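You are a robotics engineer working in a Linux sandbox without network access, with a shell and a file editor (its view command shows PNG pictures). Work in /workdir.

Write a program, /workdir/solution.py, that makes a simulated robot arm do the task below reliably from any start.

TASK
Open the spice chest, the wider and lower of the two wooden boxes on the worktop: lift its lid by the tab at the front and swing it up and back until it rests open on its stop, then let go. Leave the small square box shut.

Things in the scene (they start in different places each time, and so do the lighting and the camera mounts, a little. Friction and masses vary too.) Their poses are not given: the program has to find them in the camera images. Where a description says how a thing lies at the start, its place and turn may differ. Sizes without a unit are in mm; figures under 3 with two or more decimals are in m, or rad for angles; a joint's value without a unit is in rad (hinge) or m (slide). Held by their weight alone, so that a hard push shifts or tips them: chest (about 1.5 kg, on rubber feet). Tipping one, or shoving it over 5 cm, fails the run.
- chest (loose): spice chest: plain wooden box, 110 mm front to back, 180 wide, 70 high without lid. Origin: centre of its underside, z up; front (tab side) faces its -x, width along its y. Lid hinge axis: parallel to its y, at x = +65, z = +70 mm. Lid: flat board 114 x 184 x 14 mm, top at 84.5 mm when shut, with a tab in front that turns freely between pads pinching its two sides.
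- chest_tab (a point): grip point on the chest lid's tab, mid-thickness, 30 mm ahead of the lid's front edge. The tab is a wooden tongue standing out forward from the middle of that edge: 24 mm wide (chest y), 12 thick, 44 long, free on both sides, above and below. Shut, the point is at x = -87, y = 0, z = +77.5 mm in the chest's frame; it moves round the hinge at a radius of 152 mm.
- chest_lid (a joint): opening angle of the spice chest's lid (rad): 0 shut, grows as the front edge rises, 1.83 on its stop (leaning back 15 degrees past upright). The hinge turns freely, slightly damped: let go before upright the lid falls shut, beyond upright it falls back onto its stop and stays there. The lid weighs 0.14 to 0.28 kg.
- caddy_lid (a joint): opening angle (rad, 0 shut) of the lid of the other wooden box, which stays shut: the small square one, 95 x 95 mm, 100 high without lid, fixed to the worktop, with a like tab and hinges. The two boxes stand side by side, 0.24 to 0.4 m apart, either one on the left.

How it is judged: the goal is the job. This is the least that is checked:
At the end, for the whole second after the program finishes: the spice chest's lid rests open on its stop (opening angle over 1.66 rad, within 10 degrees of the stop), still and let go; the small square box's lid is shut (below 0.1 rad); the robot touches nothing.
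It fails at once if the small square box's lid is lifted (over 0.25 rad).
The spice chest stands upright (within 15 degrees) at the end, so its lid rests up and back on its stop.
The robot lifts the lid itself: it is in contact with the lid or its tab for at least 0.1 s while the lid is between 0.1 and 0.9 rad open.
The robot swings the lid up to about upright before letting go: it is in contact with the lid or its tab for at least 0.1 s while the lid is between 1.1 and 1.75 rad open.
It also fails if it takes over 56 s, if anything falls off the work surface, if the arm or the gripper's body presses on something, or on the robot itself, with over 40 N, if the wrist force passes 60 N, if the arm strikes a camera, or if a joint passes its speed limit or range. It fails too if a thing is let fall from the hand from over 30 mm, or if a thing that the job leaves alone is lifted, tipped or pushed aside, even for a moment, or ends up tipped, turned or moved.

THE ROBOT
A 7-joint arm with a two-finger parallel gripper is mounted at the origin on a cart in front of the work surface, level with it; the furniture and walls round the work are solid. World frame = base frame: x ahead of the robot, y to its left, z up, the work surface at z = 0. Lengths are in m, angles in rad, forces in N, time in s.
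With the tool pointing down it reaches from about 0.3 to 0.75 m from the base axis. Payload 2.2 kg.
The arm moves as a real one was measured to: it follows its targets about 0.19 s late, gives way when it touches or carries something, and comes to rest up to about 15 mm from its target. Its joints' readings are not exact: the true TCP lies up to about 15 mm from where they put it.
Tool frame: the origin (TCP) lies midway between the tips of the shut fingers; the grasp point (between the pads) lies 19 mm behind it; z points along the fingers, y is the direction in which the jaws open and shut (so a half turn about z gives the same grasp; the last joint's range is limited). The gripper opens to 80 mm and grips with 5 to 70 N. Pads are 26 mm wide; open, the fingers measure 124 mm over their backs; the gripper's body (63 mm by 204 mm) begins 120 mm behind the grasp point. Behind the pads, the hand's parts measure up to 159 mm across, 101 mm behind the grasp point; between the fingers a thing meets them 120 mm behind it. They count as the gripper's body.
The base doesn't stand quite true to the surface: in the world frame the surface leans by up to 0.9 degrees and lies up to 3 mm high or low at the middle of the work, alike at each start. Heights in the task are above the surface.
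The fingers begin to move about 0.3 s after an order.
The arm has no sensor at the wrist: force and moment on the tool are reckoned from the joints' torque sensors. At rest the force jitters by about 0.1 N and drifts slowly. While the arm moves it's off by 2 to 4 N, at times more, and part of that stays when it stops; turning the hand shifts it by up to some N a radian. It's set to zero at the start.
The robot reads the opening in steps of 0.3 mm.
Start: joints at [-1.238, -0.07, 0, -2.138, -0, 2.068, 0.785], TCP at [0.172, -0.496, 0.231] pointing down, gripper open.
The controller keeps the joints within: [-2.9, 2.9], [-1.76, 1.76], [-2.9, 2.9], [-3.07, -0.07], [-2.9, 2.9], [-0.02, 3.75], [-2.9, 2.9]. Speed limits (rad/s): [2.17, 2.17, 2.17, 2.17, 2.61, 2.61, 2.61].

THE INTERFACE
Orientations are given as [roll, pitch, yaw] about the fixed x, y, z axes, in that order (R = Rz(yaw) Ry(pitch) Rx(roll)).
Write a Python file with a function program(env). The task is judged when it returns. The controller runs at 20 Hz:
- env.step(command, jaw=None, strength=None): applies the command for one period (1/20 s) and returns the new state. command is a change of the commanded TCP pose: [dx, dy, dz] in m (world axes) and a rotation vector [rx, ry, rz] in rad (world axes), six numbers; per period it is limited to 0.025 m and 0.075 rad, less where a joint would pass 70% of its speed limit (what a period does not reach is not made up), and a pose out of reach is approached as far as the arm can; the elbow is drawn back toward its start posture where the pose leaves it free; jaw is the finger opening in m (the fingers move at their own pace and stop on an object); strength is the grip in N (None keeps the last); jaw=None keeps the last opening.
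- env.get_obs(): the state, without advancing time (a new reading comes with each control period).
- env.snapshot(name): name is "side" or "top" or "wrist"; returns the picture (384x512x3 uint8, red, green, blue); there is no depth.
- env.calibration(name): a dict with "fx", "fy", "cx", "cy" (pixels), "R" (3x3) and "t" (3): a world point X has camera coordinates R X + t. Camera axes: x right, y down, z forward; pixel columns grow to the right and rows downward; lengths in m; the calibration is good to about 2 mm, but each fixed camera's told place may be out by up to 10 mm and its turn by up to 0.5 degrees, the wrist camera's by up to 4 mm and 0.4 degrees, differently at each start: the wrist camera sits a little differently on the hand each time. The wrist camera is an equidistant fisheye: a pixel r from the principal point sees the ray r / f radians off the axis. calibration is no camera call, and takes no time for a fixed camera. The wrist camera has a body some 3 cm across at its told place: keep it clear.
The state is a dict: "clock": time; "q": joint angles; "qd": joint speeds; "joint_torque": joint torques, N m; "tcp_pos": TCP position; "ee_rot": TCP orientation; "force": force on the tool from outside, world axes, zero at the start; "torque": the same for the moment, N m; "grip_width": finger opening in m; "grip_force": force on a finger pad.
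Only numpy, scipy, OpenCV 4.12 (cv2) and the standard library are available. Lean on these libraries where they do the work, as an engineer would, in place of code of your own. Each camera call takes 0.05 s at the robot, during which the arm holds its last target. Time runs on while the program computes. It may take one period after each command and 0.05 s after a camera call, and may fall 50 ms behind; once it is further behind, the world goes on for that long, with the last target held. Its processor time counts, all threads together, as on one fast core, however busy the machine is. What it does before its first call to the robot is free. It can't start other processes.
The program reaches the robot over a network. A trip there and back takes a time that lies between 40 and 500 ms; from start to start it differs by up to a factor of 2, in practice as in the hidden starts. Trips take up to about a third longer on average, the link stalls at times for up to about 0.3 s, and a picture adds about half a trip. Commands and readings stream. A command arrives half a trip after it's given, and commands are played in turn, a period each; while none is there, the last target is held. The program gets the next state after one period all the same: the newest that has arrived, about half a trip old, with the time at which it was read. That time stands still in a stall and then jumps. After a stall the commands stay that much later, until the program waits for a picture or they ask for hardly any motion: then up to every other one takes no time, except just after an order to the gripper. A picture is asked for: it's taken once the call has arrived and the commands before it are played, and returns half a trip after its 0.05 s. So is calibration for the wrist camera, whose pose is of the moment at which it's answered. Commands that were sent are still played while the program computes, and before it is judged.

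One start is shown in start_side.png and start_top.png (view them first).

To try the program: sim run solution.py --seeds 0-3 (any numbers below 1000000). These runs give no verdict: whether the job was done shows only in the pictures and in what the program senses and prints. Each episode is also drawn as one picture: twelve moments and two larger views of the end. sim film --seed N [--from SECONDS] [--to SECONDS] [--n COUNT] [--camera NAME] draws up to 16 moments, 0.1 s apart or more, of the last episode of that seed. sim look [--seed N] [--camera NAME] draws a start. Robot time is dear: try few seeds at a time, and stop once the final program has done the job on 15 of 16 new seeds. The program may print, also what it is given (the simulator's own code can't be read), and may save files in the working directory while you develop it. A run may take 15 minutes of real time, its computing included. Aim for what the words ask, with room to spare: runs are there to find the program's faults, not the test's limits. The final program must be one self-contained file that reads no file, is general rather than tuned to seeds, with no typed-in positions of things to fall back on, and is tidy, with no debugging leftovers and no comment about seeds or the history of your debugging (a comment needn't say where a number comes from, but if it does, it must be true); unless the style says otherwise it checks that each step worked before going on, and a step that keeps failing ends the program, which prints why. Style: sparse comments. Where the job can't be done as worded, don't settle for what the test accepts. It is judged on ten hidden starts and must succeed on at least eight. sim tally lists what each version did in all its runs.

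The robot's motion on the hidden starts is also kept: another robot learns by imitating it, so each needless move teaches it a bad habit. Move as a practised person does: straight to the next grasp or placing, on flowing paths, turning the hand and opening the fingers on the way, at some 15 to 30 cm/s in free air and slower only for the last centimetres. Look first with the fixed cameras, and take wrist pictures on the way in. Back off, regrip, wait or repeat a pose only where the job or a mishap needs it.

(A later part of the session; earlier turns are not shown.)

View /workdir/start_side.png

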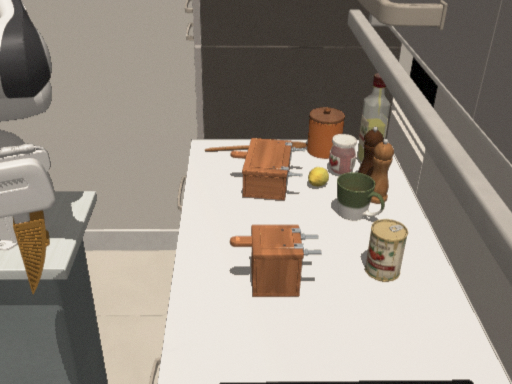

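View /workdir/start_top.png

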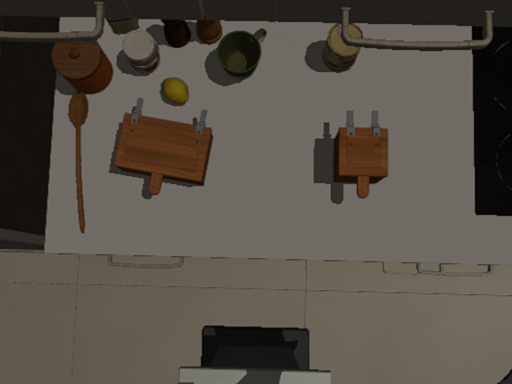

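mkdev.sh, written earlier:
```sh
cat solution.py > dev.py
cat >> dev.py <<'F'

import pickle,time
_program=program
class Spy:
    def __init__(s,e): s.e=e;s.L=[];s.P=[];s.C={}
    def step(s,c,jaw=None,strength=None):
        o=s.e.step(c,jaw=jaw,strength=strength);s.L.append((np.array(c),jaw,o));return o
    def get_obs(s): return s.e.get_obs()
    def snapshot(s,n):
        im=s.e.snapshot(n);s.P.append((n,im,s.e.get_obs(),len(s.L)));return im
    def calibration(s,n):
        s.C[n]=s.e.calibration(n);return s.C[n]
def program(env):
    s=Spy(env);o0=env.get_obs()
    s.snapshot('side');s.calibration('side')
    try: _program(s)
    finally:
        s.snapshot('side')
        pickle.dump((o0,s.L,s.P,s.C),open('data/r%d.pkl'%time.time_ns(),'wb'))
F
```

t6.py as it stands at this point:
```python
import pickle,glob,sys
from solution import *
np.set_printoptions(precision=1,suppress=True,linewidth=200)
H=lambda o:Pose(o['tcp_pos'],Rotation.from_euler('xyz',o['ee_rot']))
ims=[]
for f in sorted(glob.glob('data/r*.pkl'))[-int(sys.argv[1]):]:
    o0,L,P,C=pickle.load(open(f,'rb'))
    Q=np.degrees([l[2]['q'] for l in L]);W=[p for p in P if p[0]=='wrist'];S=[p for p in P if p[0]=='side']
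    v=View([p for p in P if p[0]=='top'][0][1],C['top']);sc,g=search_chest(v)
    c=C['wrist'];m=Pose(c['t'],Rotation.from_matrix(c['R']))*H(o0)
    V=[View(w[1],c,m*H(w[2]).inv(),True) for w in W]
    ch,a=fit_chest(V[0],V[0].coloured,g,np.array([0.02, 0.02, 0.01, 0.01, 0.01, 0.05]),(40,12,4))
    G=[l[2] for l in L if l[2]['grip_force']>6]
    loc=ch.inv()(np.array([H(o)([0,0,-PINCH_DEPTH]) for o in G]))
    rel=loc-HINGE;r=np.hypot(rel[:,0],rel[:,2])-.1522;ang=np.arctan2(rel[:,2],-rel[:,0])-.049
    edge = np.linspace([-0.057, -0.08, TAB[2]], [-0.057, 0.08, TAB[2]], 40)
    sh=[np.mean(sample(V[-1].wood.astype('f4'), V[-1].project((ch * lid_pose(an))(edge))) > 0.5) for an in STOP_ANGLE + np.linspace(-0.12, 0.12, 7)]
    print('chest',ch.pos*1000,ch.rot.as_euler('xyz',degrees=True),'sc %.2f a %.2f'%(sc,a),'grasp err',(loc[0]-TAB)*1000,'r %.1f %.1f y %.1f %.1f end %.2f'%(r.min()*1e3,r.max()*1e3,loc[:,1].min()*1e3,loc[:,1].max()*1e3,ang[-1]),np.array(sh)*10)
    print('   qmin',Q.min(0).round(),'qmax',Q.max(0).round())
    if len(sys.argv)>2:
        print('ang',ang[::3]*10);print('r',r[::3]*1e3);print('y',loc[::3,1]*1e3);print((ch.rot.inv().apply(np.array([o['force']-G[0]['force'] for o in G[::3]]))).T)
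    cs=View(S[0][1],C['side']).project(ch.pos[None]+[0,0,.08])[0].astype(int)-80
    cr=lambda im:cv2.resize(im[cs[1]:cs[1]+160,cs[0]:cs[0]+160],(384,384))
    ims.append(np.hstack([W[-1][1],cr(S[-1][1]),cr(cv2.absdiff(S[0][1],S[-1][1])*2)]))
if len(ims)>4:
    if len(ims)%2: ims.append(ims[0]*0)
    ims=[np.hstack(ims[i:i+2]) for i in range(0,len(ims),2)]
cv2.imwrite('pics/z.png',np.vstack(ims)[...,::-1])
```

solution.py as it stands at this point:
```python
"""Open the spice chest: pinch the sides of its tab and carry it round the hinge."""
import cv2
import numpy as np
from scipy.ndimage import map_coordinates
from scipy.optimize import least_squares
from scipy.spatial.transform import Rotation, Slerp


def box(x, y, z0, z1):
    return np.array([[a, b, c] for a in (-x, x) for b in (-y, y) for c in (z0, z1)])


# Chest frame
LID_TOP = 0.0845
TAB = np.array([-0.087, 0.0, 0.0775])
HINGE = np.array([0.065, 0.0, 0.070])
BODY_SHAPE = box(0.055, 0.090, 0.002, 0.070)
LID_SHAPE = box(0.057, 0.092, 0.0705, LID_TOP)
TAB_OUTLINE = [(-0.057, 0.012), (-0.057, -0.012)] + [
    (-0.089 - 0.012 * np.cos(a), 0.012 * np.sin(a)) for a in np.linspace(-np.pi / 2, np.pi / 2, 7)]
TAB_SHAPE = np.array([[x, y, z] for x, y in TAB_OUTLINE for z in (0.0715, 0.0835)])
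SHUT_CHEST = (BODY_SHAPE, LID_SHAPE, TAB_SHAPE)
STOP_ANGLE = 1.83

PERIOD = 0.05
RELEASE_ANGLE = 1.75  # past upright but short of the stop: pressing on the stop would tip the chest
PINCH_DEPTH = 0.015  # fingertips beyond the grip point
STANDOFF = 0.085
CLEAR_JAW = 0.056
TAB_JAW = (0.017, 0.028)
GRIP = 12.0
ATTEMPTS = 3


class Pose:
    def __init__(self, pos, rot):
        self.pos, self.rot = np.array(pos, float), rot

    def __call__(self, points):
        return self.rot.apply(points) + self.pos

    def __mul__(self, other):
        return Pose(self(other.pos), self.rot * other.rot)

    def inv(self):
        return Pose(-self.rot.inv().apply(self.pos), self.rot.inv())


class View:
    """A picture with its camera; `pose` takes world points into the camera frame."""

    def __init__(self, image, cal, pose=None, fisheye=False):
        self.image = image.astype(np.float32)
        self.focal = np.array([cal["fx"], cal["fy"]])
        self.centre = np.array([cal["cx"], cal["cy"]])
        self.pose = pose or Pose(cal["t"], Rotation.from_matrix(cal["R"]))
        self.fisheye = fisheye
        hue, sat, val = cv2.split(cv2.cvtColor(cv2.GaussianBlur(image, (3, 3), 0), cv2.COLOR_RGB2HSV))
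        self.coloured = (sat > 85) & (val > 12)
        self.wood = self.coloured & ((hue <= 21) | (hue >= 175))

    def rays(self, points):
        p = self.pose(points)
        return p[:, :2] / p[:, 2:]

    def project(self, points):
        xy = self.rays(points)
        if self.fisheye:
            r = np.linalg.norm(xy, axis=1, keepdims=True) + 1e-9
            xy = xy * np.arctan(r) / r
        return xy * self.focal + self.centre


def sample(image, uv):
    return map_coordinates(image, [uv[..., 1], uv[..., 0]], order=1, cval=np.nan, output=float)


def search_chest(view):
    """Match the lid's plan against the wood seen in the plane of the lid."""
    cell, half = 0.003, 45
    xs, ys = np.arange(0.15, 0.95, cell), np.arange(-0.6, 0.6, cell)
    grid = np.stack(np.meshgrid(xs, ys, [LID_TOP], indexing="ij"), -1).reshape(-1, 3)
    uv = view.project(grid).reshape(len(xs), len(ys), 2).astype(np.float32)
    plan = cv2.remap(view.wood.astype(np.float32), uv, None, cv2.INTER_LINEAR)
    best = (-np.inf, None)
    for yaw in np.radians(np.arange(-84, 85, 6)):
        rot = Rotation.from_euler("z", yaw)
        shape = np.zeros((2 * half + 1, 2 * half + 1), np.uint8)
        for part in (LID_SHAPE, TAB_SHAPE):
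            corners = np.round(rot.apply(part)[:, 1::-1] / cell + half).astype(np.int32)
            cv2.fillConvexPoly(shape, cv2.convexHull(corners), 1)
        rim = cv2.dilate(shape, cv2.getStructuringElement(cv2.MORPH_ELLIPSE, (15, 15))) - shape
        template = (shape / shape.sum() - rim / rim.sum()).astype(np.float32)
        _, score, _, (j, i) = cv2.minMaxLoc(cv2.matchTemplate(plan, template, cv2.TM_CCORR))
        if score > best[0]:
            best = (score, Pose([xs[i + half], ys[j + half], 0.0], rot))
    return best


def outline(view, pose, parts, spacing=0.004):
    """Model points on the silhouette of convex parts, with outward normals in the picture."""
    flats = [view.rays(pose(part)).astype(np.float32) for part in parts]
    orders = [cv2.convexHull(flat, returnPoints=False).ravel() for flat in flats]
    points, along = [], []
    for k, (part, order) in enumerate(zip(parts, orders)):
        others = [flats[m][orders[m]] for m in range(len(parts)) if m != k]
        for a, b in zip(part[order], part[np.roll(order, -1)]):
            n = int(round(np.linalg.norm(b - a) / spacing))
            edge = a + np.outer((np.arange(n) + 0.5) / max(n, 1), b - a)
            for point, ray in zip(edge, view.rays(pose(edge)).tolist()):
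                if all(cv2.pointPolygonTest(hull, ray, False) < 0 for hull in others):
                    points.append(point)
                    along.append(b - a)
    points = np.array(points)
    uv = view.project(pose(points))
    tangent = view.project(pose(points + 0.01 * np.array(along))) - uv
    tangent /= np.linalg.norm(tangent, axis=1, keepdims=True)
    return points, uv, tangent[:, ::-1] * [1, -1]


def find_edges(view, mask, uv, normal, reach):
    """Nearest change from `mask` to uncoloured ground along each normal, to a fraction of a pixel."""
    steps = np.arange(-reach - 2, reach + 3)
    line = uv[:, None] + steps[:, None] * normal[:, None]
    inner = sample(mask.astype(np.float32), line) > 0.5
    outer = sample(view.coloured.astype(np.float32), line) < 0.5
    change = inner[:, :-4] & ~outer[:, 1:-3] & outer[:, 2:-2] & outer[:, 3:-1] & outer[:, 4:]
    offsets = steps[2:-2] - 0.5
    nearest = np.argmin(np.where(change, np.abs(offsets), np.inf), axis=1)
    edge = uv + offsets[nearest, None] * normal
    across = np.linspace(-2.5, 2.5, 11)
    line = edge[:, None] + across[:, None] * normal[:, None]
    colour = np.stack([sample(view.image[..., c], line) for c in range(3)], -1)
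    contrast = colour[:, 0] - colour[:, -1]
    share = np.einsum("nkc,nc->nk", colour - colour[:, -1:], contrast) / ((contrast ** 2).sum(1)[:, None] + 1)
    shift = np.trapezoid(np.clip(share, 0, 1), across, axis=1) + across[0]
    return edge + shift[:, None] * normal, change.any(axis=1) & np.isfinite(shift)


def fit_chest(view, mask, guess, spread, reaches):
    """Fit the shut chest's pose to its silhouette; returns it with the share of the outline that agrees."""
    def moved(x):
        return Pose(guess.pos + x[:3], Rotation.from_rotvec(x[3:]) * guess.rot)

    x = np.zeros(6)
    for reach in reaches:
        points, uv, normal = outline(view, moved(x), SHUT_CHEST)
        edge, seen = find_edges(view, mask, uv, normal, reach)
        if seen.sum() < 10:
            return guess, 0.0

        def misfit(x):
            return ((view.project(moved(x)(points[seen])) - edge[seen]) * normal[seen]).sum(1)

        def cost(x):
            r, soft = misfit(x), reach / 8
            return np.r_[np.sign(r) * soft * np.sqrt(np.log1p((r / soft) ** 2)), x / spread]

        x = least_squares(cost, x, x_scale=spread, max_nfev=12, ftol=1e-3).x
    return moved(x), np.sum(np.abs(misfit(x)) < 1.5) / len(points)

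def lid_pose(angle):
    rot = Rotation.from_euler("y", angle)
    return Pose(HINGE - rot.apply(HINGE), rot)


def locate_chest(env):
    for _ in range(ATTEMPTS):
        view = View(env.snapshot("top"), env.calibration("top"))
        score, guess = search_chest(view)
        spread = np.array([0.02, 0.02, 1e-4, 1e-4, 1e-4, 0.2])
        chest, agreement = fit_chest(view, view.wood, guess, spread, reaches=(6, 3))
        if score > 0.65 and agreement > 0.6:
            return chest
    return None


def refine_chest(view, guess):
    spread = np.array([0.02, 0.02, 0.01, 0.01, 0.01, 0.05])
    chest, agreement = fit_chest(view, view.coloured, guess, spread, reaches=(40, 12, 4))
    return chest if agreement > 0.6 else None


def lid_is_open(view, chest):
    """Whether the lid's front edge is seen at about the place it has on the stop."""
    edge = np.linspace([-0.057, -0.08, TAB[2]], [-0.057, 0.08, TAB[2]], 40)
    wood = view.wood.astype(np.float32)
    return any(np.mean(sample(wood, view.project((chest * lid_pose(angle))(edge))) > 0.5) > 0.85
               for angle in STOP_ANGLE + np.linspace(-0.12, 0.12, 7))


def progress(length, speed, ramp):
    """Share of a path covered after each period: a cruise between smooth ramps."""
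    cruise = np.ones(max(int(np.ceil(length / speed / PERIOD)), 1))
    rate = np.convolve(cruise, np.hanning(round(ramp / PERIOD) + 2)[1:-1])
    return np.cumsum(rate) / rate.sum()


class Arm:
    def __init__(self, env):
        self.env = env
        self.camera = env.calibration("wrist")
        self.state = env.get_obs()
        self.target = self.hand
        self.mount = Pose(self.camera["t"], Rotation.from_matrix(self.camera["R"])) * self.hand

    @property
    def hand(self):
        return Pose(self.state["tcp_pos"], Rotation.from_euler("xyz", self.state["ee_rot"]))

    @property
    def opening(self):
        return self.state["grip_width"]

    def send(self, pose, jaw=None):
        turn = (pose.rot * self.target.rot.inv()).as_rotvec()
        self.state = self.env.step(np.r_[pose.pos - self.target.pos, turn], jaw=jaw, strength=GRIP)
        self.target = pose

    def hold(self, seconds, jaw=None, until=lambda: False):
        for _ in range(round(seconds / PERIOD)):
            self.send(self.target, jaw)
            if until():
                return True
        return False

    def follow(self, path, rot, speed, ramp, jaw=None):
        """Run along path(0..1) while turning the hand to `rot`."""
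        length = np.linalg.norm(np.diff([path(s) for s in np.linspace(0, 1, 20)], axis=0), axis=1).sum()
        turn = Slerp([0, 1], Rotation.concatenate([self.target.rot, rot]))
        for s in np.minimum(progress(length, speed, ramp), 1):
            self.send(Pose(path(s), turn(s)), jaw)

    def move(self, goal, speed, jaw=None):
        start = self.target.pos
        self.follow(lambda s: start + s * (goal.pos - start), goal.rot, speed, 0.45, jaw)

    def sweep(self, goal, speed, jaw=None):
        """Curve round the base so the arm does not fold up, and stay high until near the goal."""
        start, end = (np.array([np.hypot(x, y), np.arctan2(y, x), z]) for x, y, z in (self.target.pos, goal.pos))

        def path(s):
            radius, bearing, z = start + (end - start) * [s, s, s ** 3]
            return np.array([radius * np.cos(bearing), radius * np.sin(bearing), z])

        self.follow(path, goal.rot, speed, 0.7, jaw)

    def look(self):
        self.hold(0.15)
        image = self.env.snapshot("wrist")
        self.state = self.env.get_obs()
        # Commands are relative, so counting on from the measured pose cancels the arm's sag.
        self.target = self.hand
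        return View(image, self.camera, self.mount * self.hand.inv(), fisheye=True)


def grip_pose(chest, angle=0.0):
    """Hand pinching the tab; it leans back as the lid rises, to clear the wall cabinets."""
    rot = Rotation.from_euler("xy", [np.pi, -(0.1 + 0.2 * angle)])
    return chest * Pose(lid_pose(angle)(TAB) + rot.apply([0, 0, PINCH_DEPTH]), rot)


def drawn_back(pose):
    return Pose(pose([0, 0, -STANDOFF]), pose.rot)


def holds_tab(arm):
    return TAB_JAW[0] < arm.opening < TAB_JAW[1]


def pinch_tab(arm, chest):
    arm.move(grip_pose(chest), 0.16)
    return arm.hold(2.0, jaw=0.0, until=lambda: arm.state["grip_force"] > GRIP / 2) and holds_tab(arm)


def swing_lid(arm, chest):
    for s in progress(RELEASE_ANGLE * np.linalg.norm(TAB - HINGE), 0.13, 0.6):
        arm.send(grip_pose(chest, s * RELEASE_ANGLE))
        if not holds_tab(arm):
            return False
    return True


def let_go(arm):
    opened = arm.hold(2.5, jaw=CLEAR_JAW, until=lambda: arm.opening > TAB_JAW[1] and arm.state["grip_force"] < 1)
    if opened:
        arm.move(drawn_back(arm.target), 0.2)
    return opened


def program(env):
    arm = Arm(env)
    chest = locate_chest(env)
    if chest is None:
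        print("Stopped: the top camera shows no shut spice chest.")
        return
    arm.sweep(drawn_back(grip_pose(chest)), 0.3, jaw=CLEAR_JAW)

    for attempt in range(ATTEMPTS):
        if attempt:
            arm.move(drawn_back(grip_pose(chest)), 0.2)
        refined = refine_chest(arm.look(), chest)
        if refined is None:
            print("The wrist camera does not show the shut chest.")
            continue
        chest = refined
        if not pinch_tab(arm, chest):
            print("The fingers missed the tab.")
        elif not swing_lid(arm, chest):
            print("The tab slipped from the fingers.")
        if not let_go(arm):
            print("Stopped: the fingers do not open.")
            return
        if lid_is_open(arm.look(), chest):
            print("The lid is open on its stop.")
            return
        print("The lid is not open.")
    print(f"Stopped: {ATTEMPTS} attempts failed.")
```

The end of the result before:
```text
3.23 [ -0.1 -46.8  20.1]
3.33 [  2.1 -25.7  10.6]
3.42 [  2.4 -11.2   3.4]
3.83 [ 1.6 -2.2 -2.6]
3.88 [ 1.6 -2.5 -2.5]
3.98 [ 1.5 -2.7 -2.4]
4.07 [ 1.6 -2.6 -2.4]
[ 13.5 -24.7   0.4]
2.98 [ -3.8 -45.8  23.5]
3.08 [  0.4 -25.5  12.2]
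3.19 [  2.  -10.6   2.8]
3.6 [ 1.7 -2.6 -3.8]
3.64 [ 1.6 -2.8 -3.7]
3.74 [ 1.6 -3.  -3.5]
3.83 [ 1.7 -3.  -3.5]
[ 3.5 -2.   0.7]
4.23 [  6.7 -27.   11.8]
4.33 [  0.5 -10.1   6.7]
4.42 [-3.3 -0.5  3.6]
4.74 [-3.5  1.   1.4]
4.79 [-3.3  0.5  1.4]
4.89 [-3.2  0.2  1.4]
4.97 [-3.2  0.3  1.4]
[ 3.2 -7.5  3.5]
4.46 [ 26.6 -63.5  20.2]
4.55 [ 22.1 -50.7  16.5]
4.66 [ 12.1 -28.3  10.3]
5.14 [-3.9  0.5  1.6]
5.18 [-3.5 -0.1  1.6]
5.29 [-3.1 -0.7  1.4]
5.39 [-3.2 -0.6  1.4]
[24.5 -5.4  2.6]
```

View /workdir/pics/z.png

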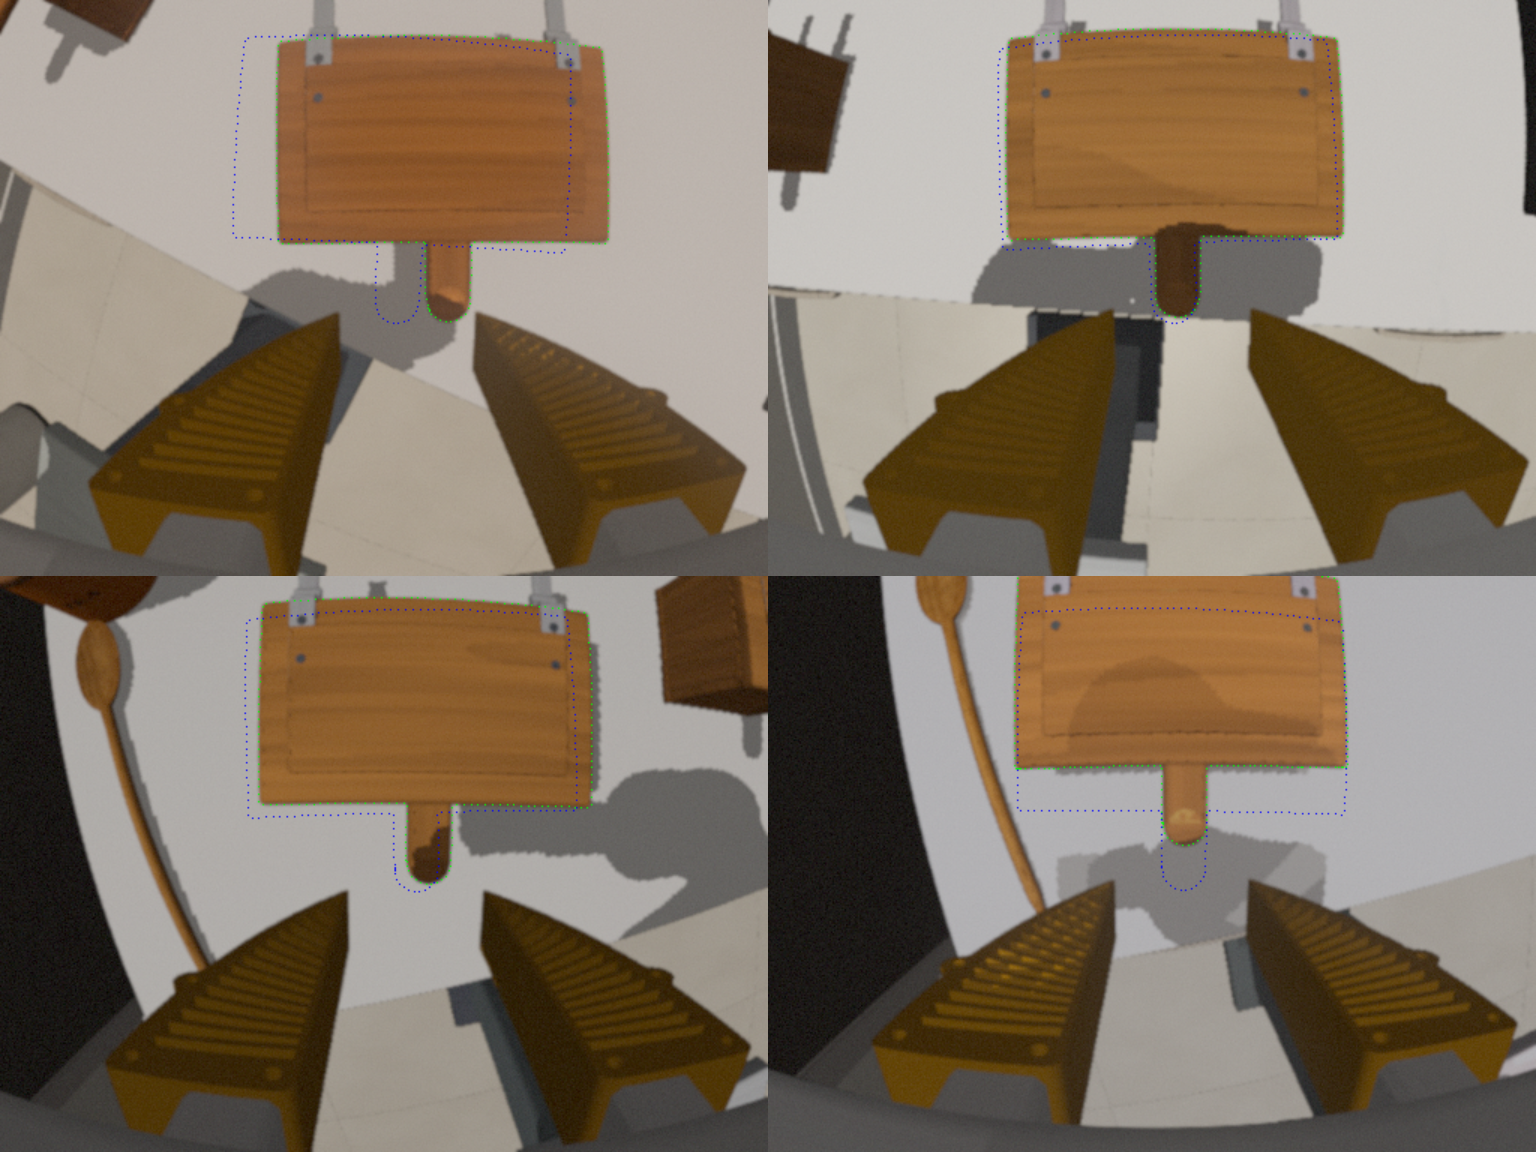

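```bash
cd /workdir; cat > t8.py <<'E'
import pickle,glob,sys
from solution import *
H=lambda o:Pose(o['tcp_pos'],Rotation.from_euler('xyz',o['ee_rot']))
rng=np.random.default_rng(0)
for f in sorted(glob.glob('data/r*.pkl'))[2:]:
    o0,L,P,C=pickle.load(open(f,'rb'))
    W=[p for p in P if p[0]=='wrist']
    v=View([p for p in P if p[0]=='top'][0][1],C['top']);sc,g=search_chest(v)
    c=C['wrist'];m=Pose(c['t'],Rotation.from_matrix(c['R']))*H(o0)
    V=View(W[0][1],c,m*H(W[0][2]).inv(),True);ch=refine_chest(V,g);out=[]
    for d in (.03,.04,.05):
      for a in np.arange(8)*np.pi/4:
        q=refine_chest(V,Pose(ch.pos+[d*np.cos(a),d*np.sin(a),rng.uniform(-.012,.012)],Rotation.from_euler('z',g.rot.as_rotvec()[2]+rng.uniform(-.04,.04))))
        out.append('X' if q is None else '%.0f'%(1e3*np.linalg.norm(q(TAB)-ch(TAB))))
      out.append('|')
    print(' '.join(out), lid_is_open(V,ch), refine_chest(View(W[1][1],c,m*H(W[1][2]).inv(),True),ch))
E
python3 t8.py
python3 - <<'E'
s=open('solution.py').read()
s=s.replace("RELEASE_ANGLE = 1.75  # past upright but short of the stop: pressing on the stop would tip the chest","SWING_ANGLE = STOP_ANGLE + 0.03  # the arm comes to rest a little short of its target").replace("RELEASE_ANGLE","SWING_ANGLE")
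open('solution.py','w').write(s)
E
sh mkdev.sh; cp dev.py dev2.py; cat >> dev2.py <<'E'
_let=let_go
def let_go(arm):
    arm.hold(0.3);arm.env.snapshot('side');return _let(arm)
E
sim run dev2.py --seeds 5-8; python3 t6.py 4
cat > t9.py <<'E'
import pickle,glob,sys
from solution import *
ims=[]
for f in sorted(glob.glob('data/r*.pkl'))[-4:]:
    o0,L,P,C=pickle.load(open(f,'rb'));S=[p[1] for p in P if p[0]=='side']
    sc,g=search_chest(View([p for p in P if p[0]=='top'][0][1],C['top']))
    cs=View(S[0],C['side']).project(g.pos[None]+[0.03,0,.11])[0].astype(int)-65
    cr=lambda im:cv2.resize(im[cs[1]:cs[1]+130,cs[0]:cs[0]+130],(450,450),interpolation=cv2.INTER_CUBIC)
    ims.append(np.vstack([cr(S[1]),cr(S[2]),cr(cv2.convertScaleAbs(cv2.absdiff(S[1],S[2]),alpha=2))]))
cv2.imwrite('pics/z.png',np.hstack(ims)[...,::-1])
E
python3 t9.py
```

View /workdir/pics/z.png

```text
1 1 0 0 0 0 0 0 | 1 0 0 0 0 0 0 0 | X X X X X X X X | False None
1 1 0 0 0 0 0 0 | 0 1 X 0 X 0 X 1 | X 1 X X X X X X | False None
9 9 0 0 0 0 0 2 | X 10 0 0 X 0 0 9 | X X X X X X X X | False None
0 0 0 0 0 0 0 0 | 0 X X X X 0 X 0 | X X X X X X X 0 | False None
seed 5: ran (13.22 s, 0.07 s of it while the program computed)
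  peaks (forces smoothed over 0.04 s; joint_speed as a share of its limit): {'wrist_N': 6.64, 'joint_speed': 0.19}
  printed:
    The lid is open on its stop.
seed 6: ran (13.06 s, 0.07 s of it while the program computed)
  peaks (forces smoothed over 0.04 s; joint_speed as a share of its limit): {'wrist_N': 7.11, 'joint_speed': 0.21}
  printed:
    The lid is open on its stop.
seed 7: ran (12.29 s, 0.06 s of it while the program computed)
  peaks (forces smoothed over 0.04 s; joint_speed as a share of its limit): {'wrist_N': 7.18, 'joint_speed': 0.19}
  printed:
    The lid is open on its stop.
seed 8: ran (13.71 s, 0.06 s of it while the program computed)
  peaks (forces smoothed over 0.04 s; joint_speed as a share of its limit): {'wrist_N': 6.7, 'joint_speed': 0.23}
  printed:
    The lid is open on its stop.
seed 5 drawn, picture: /workdir/pics/film_24_5.png
seed 6 drawn, picture: /workdir/pics/film_24_6.png
seed 7 drawn, picture: /workdir/pics/film_24_7.png
seed 8 drawn, picture: /workdir/pics/film_24_8.png
4 run
chest [ 554.7 -168.5    2.1] [ -0.4  -0.5 -19.6] sc 0.91 a 0.96 grasp err [-4.2  3.4 -0.9] r -6.0 4.1 y -0.5 3.4 end 1.79 [10.  10.  10.  10.   6.   5.2  4.5]
   qmin [ -71.   -9.    0. -146.   -3.  118.   45.] qmax [ -19.    9.   20. -122.    4.  159.   50.]
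chest [562.7 122.2   8. ] [ 0.  -0.8 -4.6] sc 0.93 a 0.97 grasp err [-3.8  4.7 -1.2] r -7.5 3.8 y 1.3 4.7 end 1.80 [10.  10.  10.  10.   6.   5.5  5. ]
   qmin [ -71.  -10.    0. -146.  -18.  118.   45.] qmax [  10.    7.   29. -122.    5.  157.   75.]
chest [ 575.5 -187.4   -0.4] [-0.6 -0.5 -4.5] sc 0.91 a 0.95 grasp err [-2.4  7.  -2.7] r -7.5 2.4 y 2.3 7.0 end 1.80 [10.  10.  10.  10.   6.5  6.   5.5]
   qmin [ -71.   -7.    0. -141.   -0.  118.   24.] qmax [ -22.   13.   18. -117.   10.  157.   45.]
chest [521.1 164.1   5.8] [-0.1 -0.9  1.6] sc 0.92 a 0.96 grasp err [-5.   2.6  1.3] r -5.1 5.0 y 0.0 2.6 end 1.79 [10.  10.  10.  10.   6.2  6.   5. ]
   qmin [ -71.  -15.    0. -152.  -19.  118.   45.] qmax [  12.    2.   29. -122.    8.  159.   76.]
```

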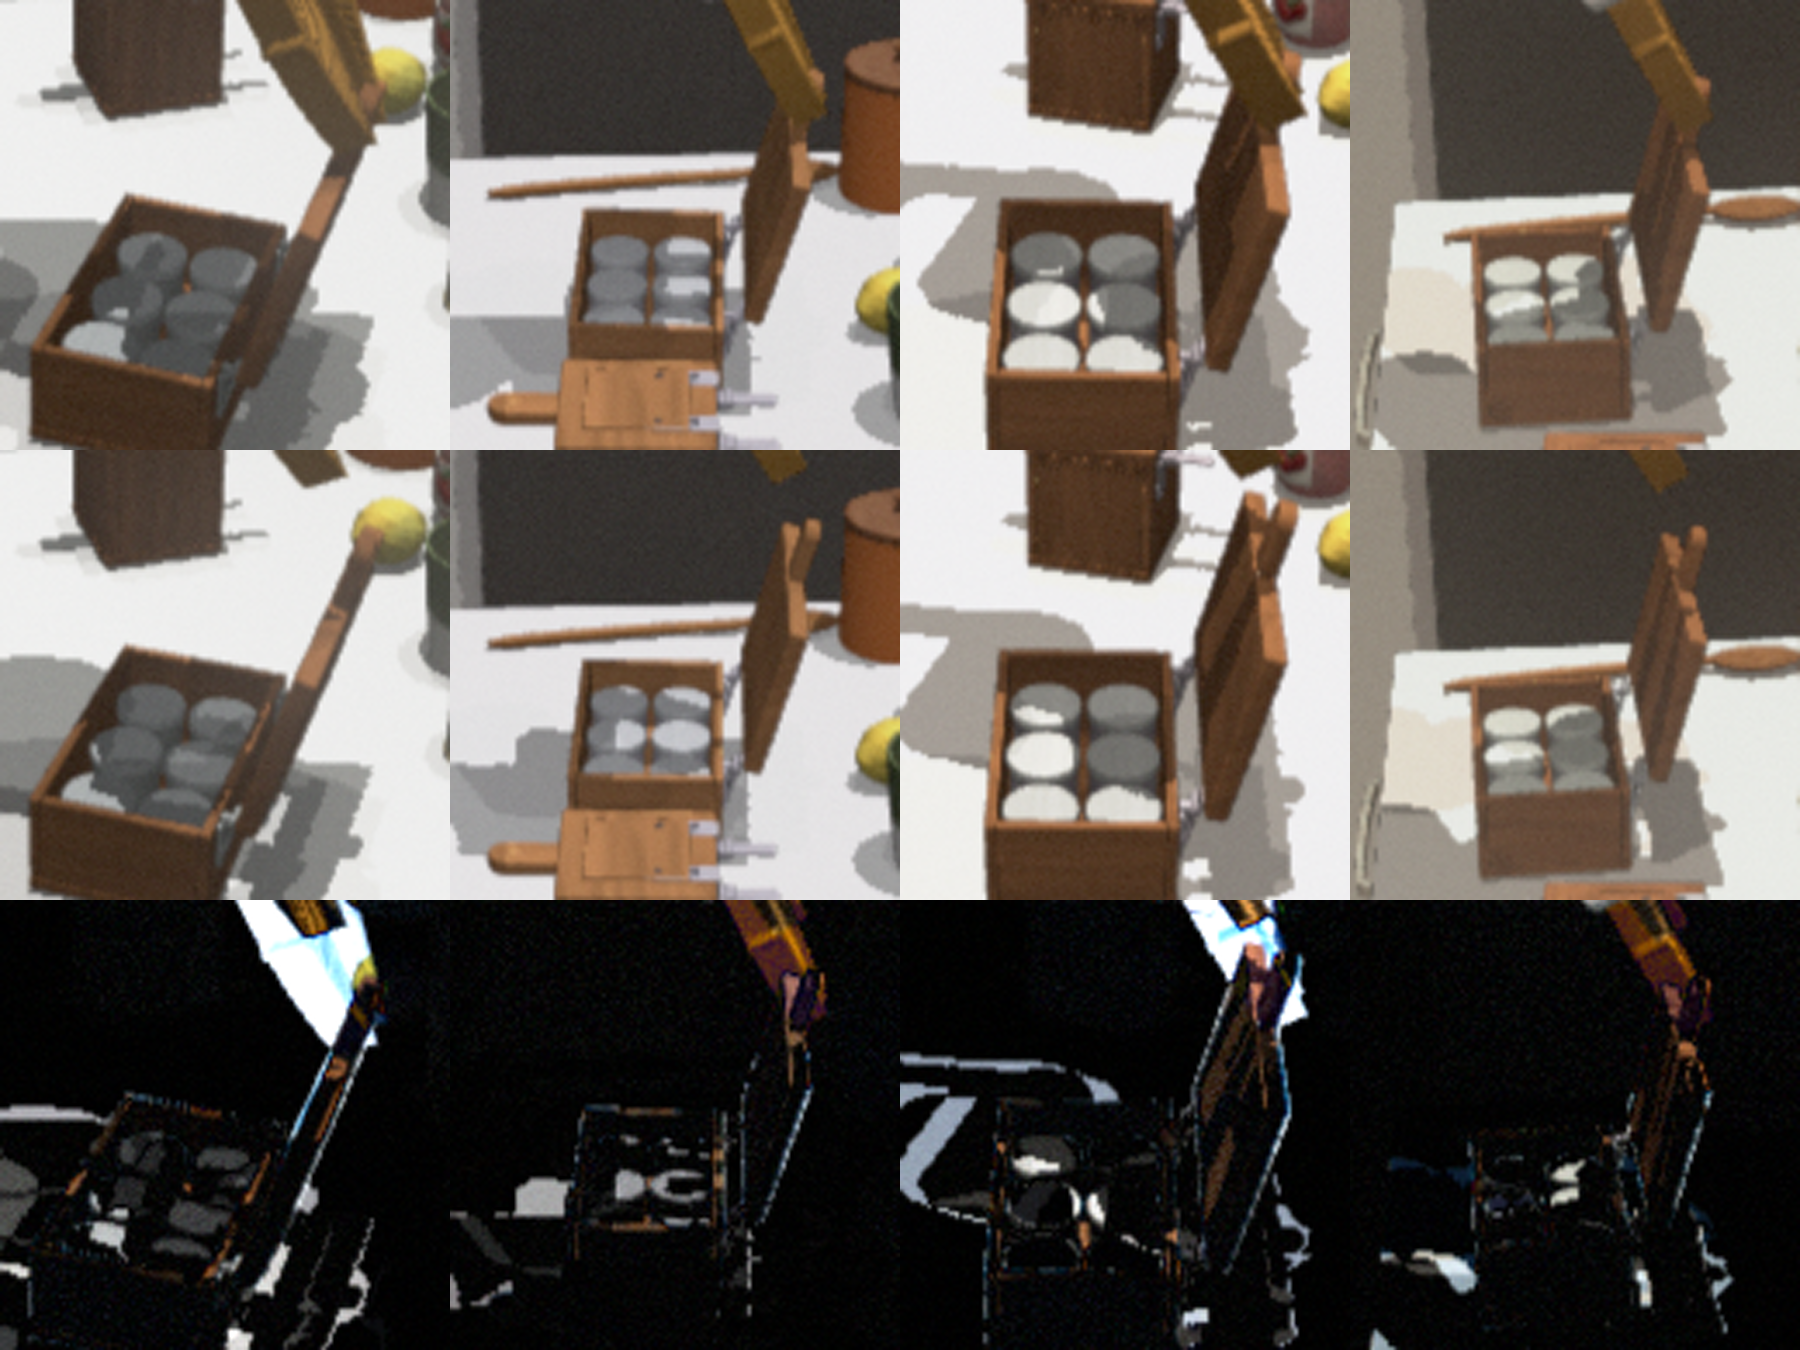

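```bash
cd /workdir; python3 - <<'E'
s=open('solution.py').read()
s=s.replace("SWING_ANGLE = STOP_ANGLE + 0.03  # the arm comes to rest a little short of its target\n","").replace("SWING_ANGLE","STOP_ANGLE")
s=s.replace("reaches=(40, 12, 4)","reaches=(64, 32, 12, 6, 4)")
open('solution.py','w').write(s)
E
time python3 t8.py
```

```text
0 0 0 0 0 0 0 0 | 0 0 0 0 0 0 0 0 | 0 0 0 0 0 0 0 0 | False None
0 0 0 0 0 0 0 0 | 0 0 0 0 0 0 0 0 | 0 0 0 0 0 0 0 0 | False None
1 1 0 0 0 0 0 1 | 1 1 0 0 0 0 0 1 | 1 1 0 0 0 0 0 1 | False None
0 0 0 0 0 0 0 0 | 0 X X X 0 0 0 0 | 0 X X X 0 0 0 0 | False None
0 0 0 0 0 0 0 0 | 0 0 0 0 0 0 0 0 | 0 0 0 0 0 0 0 0 | False None
0 0 0 0 0 0 0 0 | 0 0 0 0 0 0 0 0 | 0 0 0 0 0 0 0 0 | False None
0 0 0 0 0 0 0 0 | 0 0 0 0 0 0 0 0 | 0 0 0 0 0 0 0 0 | False None
1 0 0 0 0 0 0 1 | 0 0 0 0 0 0 0 1 | 0 0 0 X 0 0 0 0 | False None

real	0m6.618s
user	0m8.736s
sys	0m0.141s
```

```bash
cd /workdir; sh mkdev.sh; cp dev.py miss.py; cat >> miss.py <<'E'
_p=pinch_tab;N=[0]
def pinch_tab(arm,chest):
    N[0]+=1
    return _p(arm,chest*Pose([-.04,0,0],Rotation.identity()) if N[0]==1 else chest)
E
cp dev.py slip.py; cat >> slip.py <<'E'
_g=grip_pose;N=[0]
def grip_pose(chest,angle=0.0):
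    p=_g(chest,angle)
    if N[0]==0 and angle>0: p=Pose(p.pos+chest.rot.apply([-min(angle,.4)*.12,0,0]),p.rot)
    return p
_l=let_go
def let_go(arm):
    N[0]=1;return _l(arm)
E
sim run miss.py --seeds 9-9; sim run slip.py --seeds 10-10
```

```text
seed 9: ran (18.82 s, 0.07 s of it while the program computed)
  peaks (forces smoothed over 0.04 s; joint_speed as a share of its limit): {'wrist_N': 5.94, 'joint_speed': 0.23}
  printed:
    The fingers missed the tab.
    The lid is not open.
    The lid is open on its stop.
seed 9 drawn, picture: /workdir/pics/film_25_9.png
1 run
seed 10: ran (26.62 s, 0.06 s of it while the program computed)
  peaks (forces smoothed over 0.04 s; joint_speed as a share of its limit): {'wrist_N': 6.88, 'joint_speed': 0.22}
  printed:
    The lid is not open.
    The fingers missed the tab.
    The lid is not open.
    The fingers missed the tab.
    The lid is not open.
    Stopped: 3 attempts failed.
seed 10 drawn, picture: /workdir/pics/film_26_10.png
1 run
```

```bash
cd /workdir; python3 - <<'E'
import pickle,glob
from solution import *
np.set_printoptions(precision=1,suppress=True,linewidth=200)
o0,L,P,C=pickle.load(open(sorted(glob.glob('data/r*.pkl'))[-1],'rb'))
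W=[p[1] for p in P if p[0]=='wrist']
cv2.imwrite('pics/z.png',np.vstack([np.hstack(W[:3]),np.hstack(W[3:6])])[...,::-1])
cmd=o0['tcp_pos']+np.cumsum([l[0][:3] for l in L],0)
for i in range(75,len(L)*3//4,4):
    o=L[i][2];print(i,round(o['clock'],2),cmd[i]*1e3,o['tcp_pos']*1e3,o['force'],round(o['grip_width']*1e3,1),round(o['grip_force'],1),L[i][1])
E
```

View /workdir/pics/z.png

View /workdir/pics/film_26_10.png

```text
75 5.09 [458.6 163.  131.1] [452.3 166.3 149. ] [-0.5 -1.6 -0.7] 56.1 0.0 None
79 5.28 [466.3 158.8 101.3] [453.  165.7 148.2] [-0.7 -1.8  0.4] 56.1 0.0 None
83 5.47 [473.5 154.9  73.3] [457.2 162.6 137.6] [-0.3 -1.1  2. ] 56.1 0.0 None
87 5.69 [476.  153.5  63.3] [464.5 155.7 107.6] [-0.2 -2.4  1.9] 56.1 0.0 None
91 5.89 [476.1 153.5  63.2] [469.5 151.4  78.8] [ 0.3 -1.3  0.3] 56.1 0.0 0.0
95 6.09 [476.1 153.5  63.2] [471.4 150.5  64.3] [-0.2 -2.2 -0.1] 56.1 0.0 0.0
99 6.29 [476.1 153.5  63.2] [471.5 151.3  61.6] [-0.4 -1.3  1. ] 56.1 0.0 0.0
103 6.49 [476.1 153.5  63.2] [471.5 151.8  61.5] [-0.5 -1.3  1.5] 42.8 0.0 0.0
107 6.68 [476.1 153.5  63.2] [472.4 154.8  61.9] [ 1.5  1.  -1.2] 23.8 1.8 0.0
111 6.89 [475.3 153.7  64.2] [472.5 155.2  61.8] [ 0.5 -0.5 -1.2] 22.2 12.0 None
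115 7.08 [467.8 155.3  75.2] [472.5 155.1  61.7] [ 0.2 -0.7 -1.4] 22.2 12.0 None
119 7.29 [454.4 158.1  98. ] [472.5 155.2  61.6] [ 0.5 -1.3 -0.6] 22.2 12.0 None
123 7.48 [444.2 160.2 122. ] [472.6 155.4  62.7] [ 2.  -3.6 -1.7] 22.2 12.0 None
127 7.69 [457.2 157.2 144.5] [473.3 156.1  78. ] [ 5.8 -5.8 -4.4] 22.2 12.0 None
131 7.89 [473.8 153.4 164.6] [467.1 161.4 102.8] [ 4.  -3.8 -5.5] 22.2 12.0 None
135 8.09 [493.5 149.  181.6] [465.4 162.6 127.2] [ 3.9 -1.4 -5.5] 22.2 12.0 None
139 8.28 [515.6 144.  195. ] [473.7 159.1 145.2] [ 2.8 -0.7 -5.4] 22.2 12.0 None
143 8.47 [539.7 138.7 204.4] [486.1 155.9 160.4] [ 0.9 -0.2 -4.5] 22.4 12.0 None
147 8.69 [564.9 133.1 209.7] [504.  151.2 177.4] [ 1.4 -0.2 -6.9] 22.4 12.0 None
151 8.89 [590.6 127.5 210.6] [522.  146.5 189.5] [-0.4 -0.3 -4.7] 22.4 12.0 None
155 9.09 [613.7 122.4 207.7] [542.7 141.3 199. ] [-1.5  0.3 -4.9] 22.7 12.0 None
159 9.28 [624.4 120.  205. ] [566.6 135.6 205.3] [-1.5  1.6 -2.4] 22.7 12.0 None
163 9.47 [625.4 119.8 204.7] [591.3 130.1 207.4] [-0.8  0.5 -0.7] 22.4 12.0 0.056
167 9.69 [625.4 119.8 204.7] [611.4 125.6 205.7] [-1.1 -0.3  2.3] 22.4 12.0 0.056
171 9.89 [625.4 119.8 204.7] [617.8 124.1 204.6] [-2.1  0.3  1.8] 22.7 12.0 0.056
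175 10.08 [625.4 119.8 204.7] [618.6 123.6 204.4] [-2.  -1.2 -0.1] 26.1 0.0 0.056
179 10.29 [624.  120.1 207.5] [619.4 117.7 202.5] [ 0.4 -0.6  0.4] 45.7 0.0 None
183 10.47 [612.5 122.5 230. ] [619.5 116.5 201.9] [-0.4 -0.1 -0.2] 55.6 0.0 None
187 10.69 [595.9 126.  262.4] [619.4 117.5 202.1] [-0.1 -1.7 -0.7] 56.1 0.0 None
191 10.89 [587.3 127.8 279.1] [620.3 121.4 210.6] [ 0.2 -2.3 -1.5] 56.1 0.0 None
195 11.07 [586.8 127.9 280. ] [613.5 124.7 237.5] [ 0.6 -1.6 -1.4] 56.1 0.0 None
199 11.67 [584.5 128.4 277.8] [595.8 126.8 278.8] [ 1.  -1.   0.2] 56.1 0.0 None
203 11.86 [565.6 132.6 259.1] [595.4 126.7 278.1] [ 1.2 -1.8  0.4] 56.1 0.0 None
207 12.07 [537.7 138.8 231.5] [591.8 127.1 273.8] [ 2.1 -2.3  1.5] 56.1 0.0 None
211 12.28 [509.6 145.  203.7] [573.9 131.6 254.2] [ 1.8 -2.1 -0.1] 56.1 0.0 None
215 12.47 [481.5 151.2 175.9] [547.1 138.5 227.1] [ 0.5 -1.3  0.4] 56.1 0.0 None
219 12.67 [458.5 156.3 153.2] [519.  143.8 201.1] [ 2.2 -2.2  0.5] 56.1 0.0 None
223 12.87 [453.4 157.4 148.2] [488.9 148.7 175.6] [ 1.3 -2.5  0.6] 56.1 0.0 None
227 13.55 [453.4 157.4 148. ] [459.4 153.6 147.4] [ 1.1 -1.7  0.6] 56.1 0.0 None
231 13.74 [452.1 158.6 138.3] [459.4 153.7 147.4] [ 0.8 -1.8  0.5] 56.1 0.0 None
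235 13.95 [448.5 161.7 110.9] [459.2 153.8 147.3] [ 1.2 -2.2  1.2] 56.1 0.0 None
239 14.15 [444.6 165.2  81.1] [454.4 153.6 139.5] [ 0.6 -1.3  1.4] 56.1 0.0 None
243 14.35 [440.9 168.4  53.8] [449.4 156.5 115.5] [-0.1 -2.2  1.5] 56.1 0.0 None
247 14.54 [439.6 169.5  44. ] [444.4 160.1  85.5] [ 0.1 -2.5  1.1] 56.1 0.0 None
251 14.73 [439.6 169.5  43.9] [440.2 163.6  58.4] [-0.3 -1.9  0.6] 56.1 0.0 0.0
255 14.95 [439.6 169.5  43.9] [438.  165.9  43.3] [-0.4 -0.9  0.8] 56.1 0.0 0.0
259 15.13 [439.6 169.5  43.9] [438.1 166.2  42.3] [ 0.7 -1.8  0.3] 55.3 0.0 0.0
263 15.34 [439.6 169.5  43.9] [438.3 166.1  42.4] [ 0.3 -1.9  0.4] 37.1 0.0 0.0
267 15.54 [439.6 169.5  43.9] [438.3 166.1  42.4] [ 0.2 -2.   0.3] 17.0 0.0 0.0
271 15.75 [439.6 169.5  43.9] [438.3 166.1  42.4] [ 0.3 -1.9  0.2] 0.8 0.0 0.0
275 15.94 [439.6 169.5  43.9] [438.3 166.1  42.4] [ 0.2 -2.2  0.1] 0.5 0.0 0.0
279 16.15 [439.6 169.5  43.9] [438.3 166.1  42.4] [ 0.  -2.1  0.1] 0.5 0.0 0.0
283 16.34 [439.6 169.5  43.9] [438.3 166.1  42.4] [ 0.2 -2.  -0.1] 0.5 0.0 0.0
287 16.54 [439.6 169.5  43.9] [438.3 166.   42.4] [ 0.1 -1.9 -0. ] 0.5 0.0 0.0
291 16.74 [439.6 169.5  43.9] [438.3 166.   42.4] [ 0.2 -1.9  0.1] 0.5 0.0 0.056
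295 16.95 [439.6 169.5  43.9] [438.4 166.   42.4] [ 0.2 -2.   0.4] 0.5 0.0 0.056
299 17.15 [439.6 169.5  43.9] [438.4 166.   42.4] [ 0.  -2.1  0.4] 1.6 0.0 0.056
303 17.35 [439.6 169.5  43.9] [438.4 166.   42.4] [-0.  -2.   0.4] 19.6 0.0 0.056
307 17.54 [439.5 169.5  44.9] [438.4 166.   42.4] [-0.2 -2.   0.2] 38.6 0.0 None
311 17.75 [437.5 169.9  63.7] [438.4 165.9  42.4] [-0.1 -2.2  0.2] 55.1 0.0 None
315 17.95 [433.5 170.5 100. ] [438.4 166.   42.4] [-0.4 -2.9  0.3] 56.1 0.0 None
319 18.15 [430.8 171.  125.3] [440.5 167.5  51.6] [ 0.7 -2.2 -2.8] 56.1 0.0 None
323 18.35 [430.5 171.1 128.4] [441.1 167.6  84.1] [ 0.9 -2.3 -0.9] 56.1 0.0 None
```

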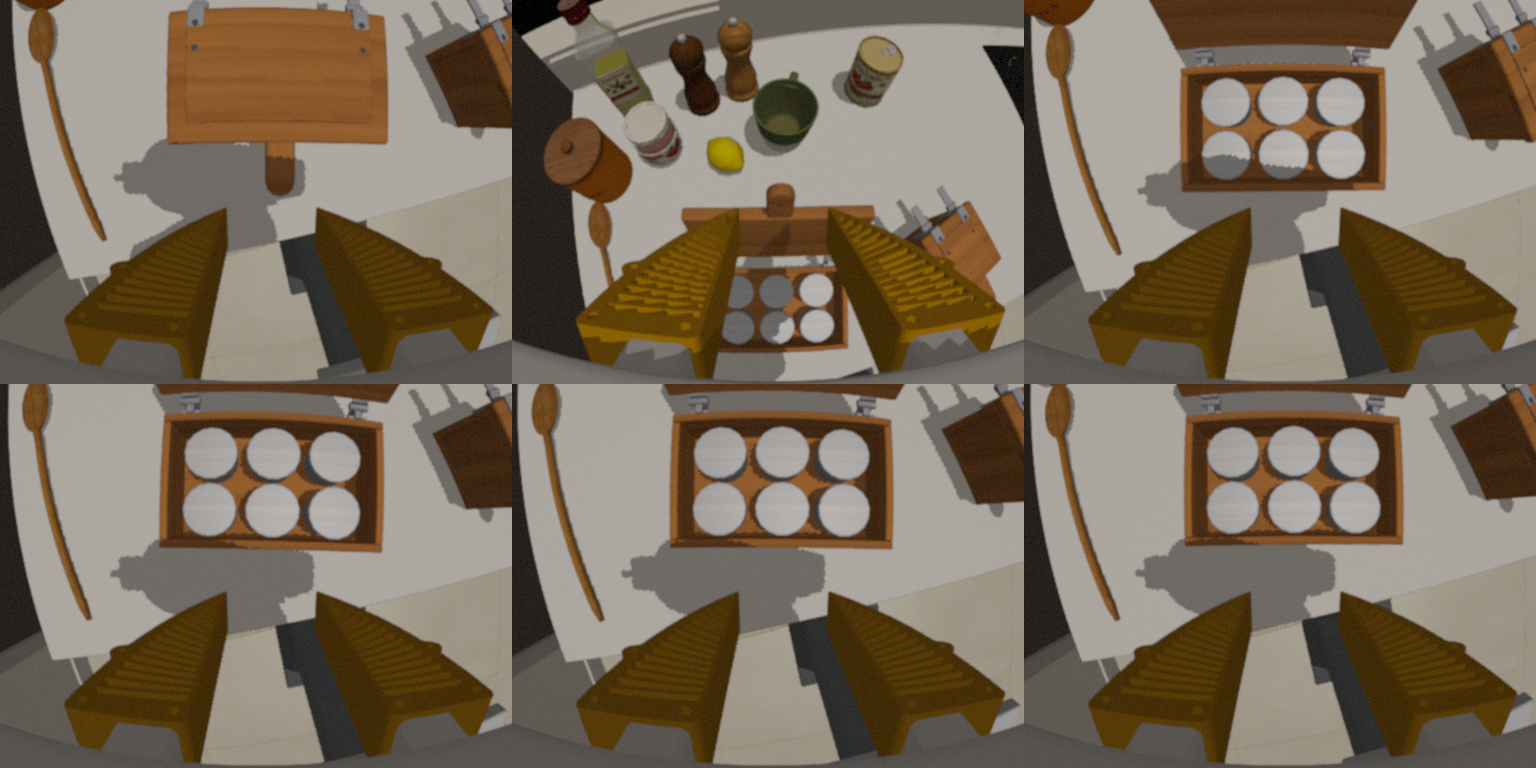

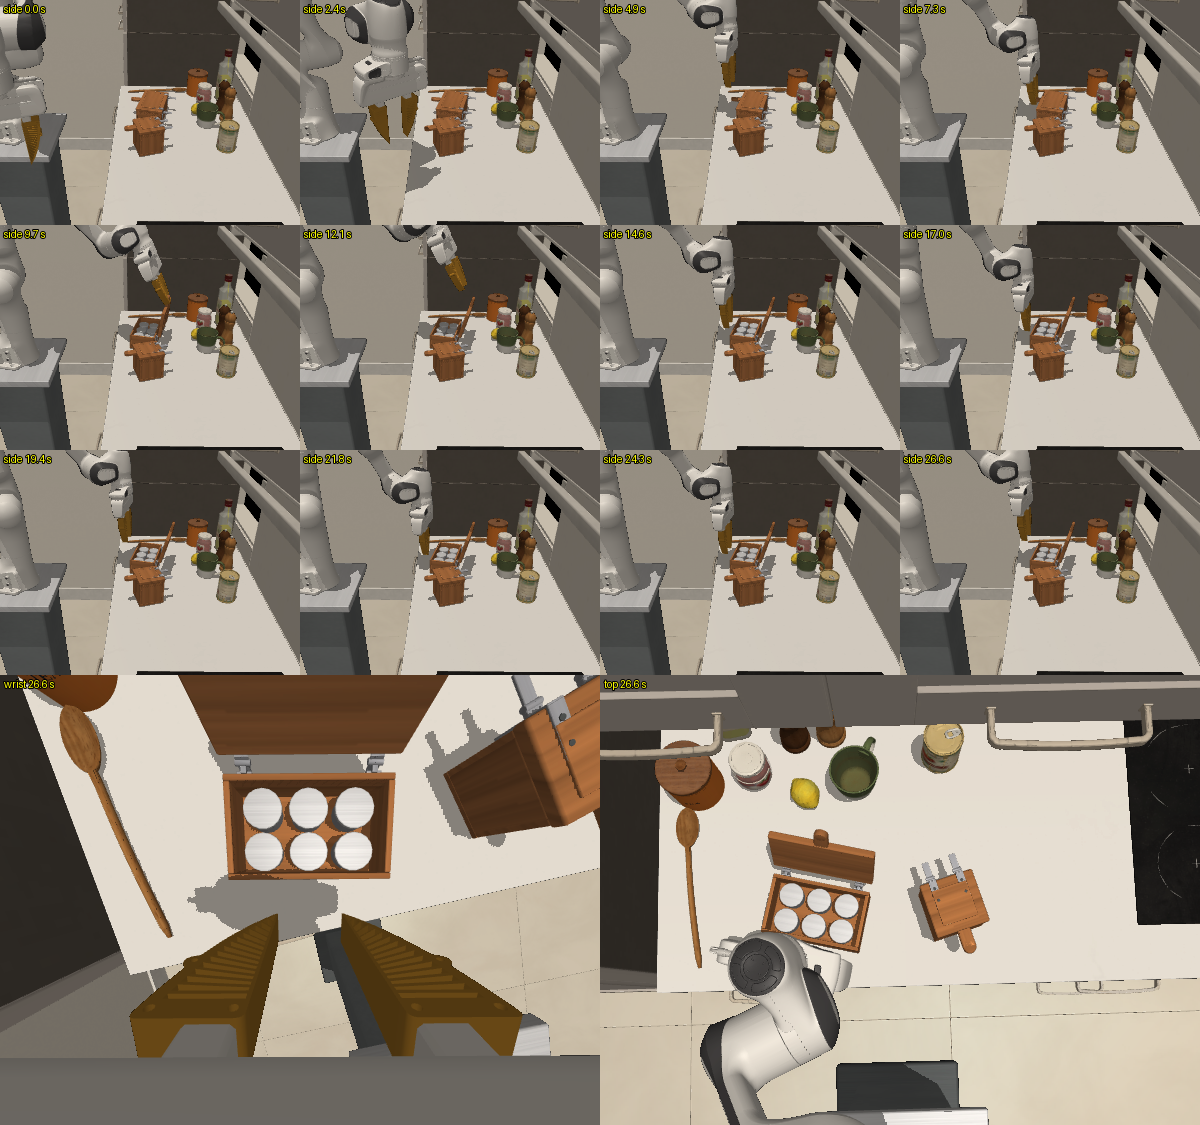

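```bash
cd /workdir; python3 - <<'E'
s=open('solution.py').read()
a=s.index("def refine_chest");b=s.index("def progress")
s=s[:a]+'''def is_wood(view, pose, start, end):
    """Whether the picture shows wood along a line given in the frame `pose`."""
    uv = view.project(pose(np.linspace(start, end, 40)))
    return np.mean(sample(view.wood.astype(np.float32), uv) > 0.5) > 0.85


def refine_chest(view, guess):
    spread = np.array([0.02, 0.02, 0.01, 0.01, 0.01, 0.05])
    chest, agreement = fit_chest(view, view.coloured, guess, spread, reaches=(64, 32, 12, 6, 4))
    shut = is_wood(view, chest, [TAB[0], 0, LID_TOP], [0, 0, LID_TOP])
    return chest if shut and agreement > 0.55 else None


def lid_is_open(view, chest):
    """Whether the lid's front edge is seen at about the place it has on the stop."""
    return any(is_wood(view, chest * lid_pose(angle), [-0.057, -0.08, TAB[2]], [-0.057, 0.08, TAB[2]])
               for angle in STOP_ANGLE + np.linspace(-0.12, 0.12, 7))


'''+s[b:]
open('solution.py','w').write(s)
E
python3 - <<'E'
import pickle,glob
from solution import *
H=lambda o:Pose(o['tcp_pos'],Rotation.from_euler('xyz',o['ee_rot']))
for f in sorted(glob.glob('data/r*.pkl')):
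    o0,L,P,C=pickle.load(open(f,'rb'));W=[p for p in P if p[0]=='wrist']
    sc,g=search_chest(View([p for p in P if p[0]=='top'][0][1],C['top']))
    c=C['wrist'];m=Pose(c['t'],Rotation.from_matrix(c['R']))*H(o0)
    V=[View(w[1],c,m*H(w[2]).inv(),True) for w in W];ch=refine_chest(V[0],g)
    h=cv2.cvtColor(W[0][1],cv2.COLOR_RGB2HSV)[60:130,230:330].reshape(-1,3)
    print([(refine_chest(v,g) is not None,lid_is_open(v,ch)) for v in V].__repr__().replace('np.','').replace('True','T').replace('False','F'),np.percentile(h[:,0],99),np.percentile(h[:,1],1))
E
sh mkdev.sh; cp dev.py slip.py; cat >> slip.py <<'E'
_s=Arm.send;N=[0]
def send(self,pose,jaw=None):
    if self.state['grip_force']>6:
        N[0]+=1
        if N[0]==4: jaw=0.04
    _s(self,pose,jaw)
Arm.send=send
E
sim run slip.py --seeds 11-11
```

```text
[(T, F), (F, T)] 15.0 158.0
[(T, F), (F, T)] 17.0 160.0
[(T, F), (F, T)] 15.0 161.0
[(T, F), (F, T)] 17.0 153.0
[(T, F), (F, T)] 17.0 160.0
[(T, F), (F, T)] 16.0 12.0
[(T, F), (F, T)] 16.0 159.0
[(T, F), (F, T)] 17.0 155.0
[(T, F), (F, T)] 17.0 164.0
[(T, F), (F, T)] 16.0 166.0
[(T, F), (T, F), (T, F), (F, T)] 17.0 159.0
[(T, F), (F, F), (F, F), (F, F), (F, F), (F, F)] 16.0 162.0
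seed 11: ran (18.79 s, 0.07 s of it while the program computed)
  peaks (forces smoothed over 0.04 s; joint_speed as a share of its limit): {'wrist_N': 6.47, 'joint_speed': 0.22}
  printed:
    The tab slipped from the fingers.
    The lid is not open.
    The lid is open on its stop.
seed 11 drawn, picture: /workdir/pics/film_27_11.png
1 run
```

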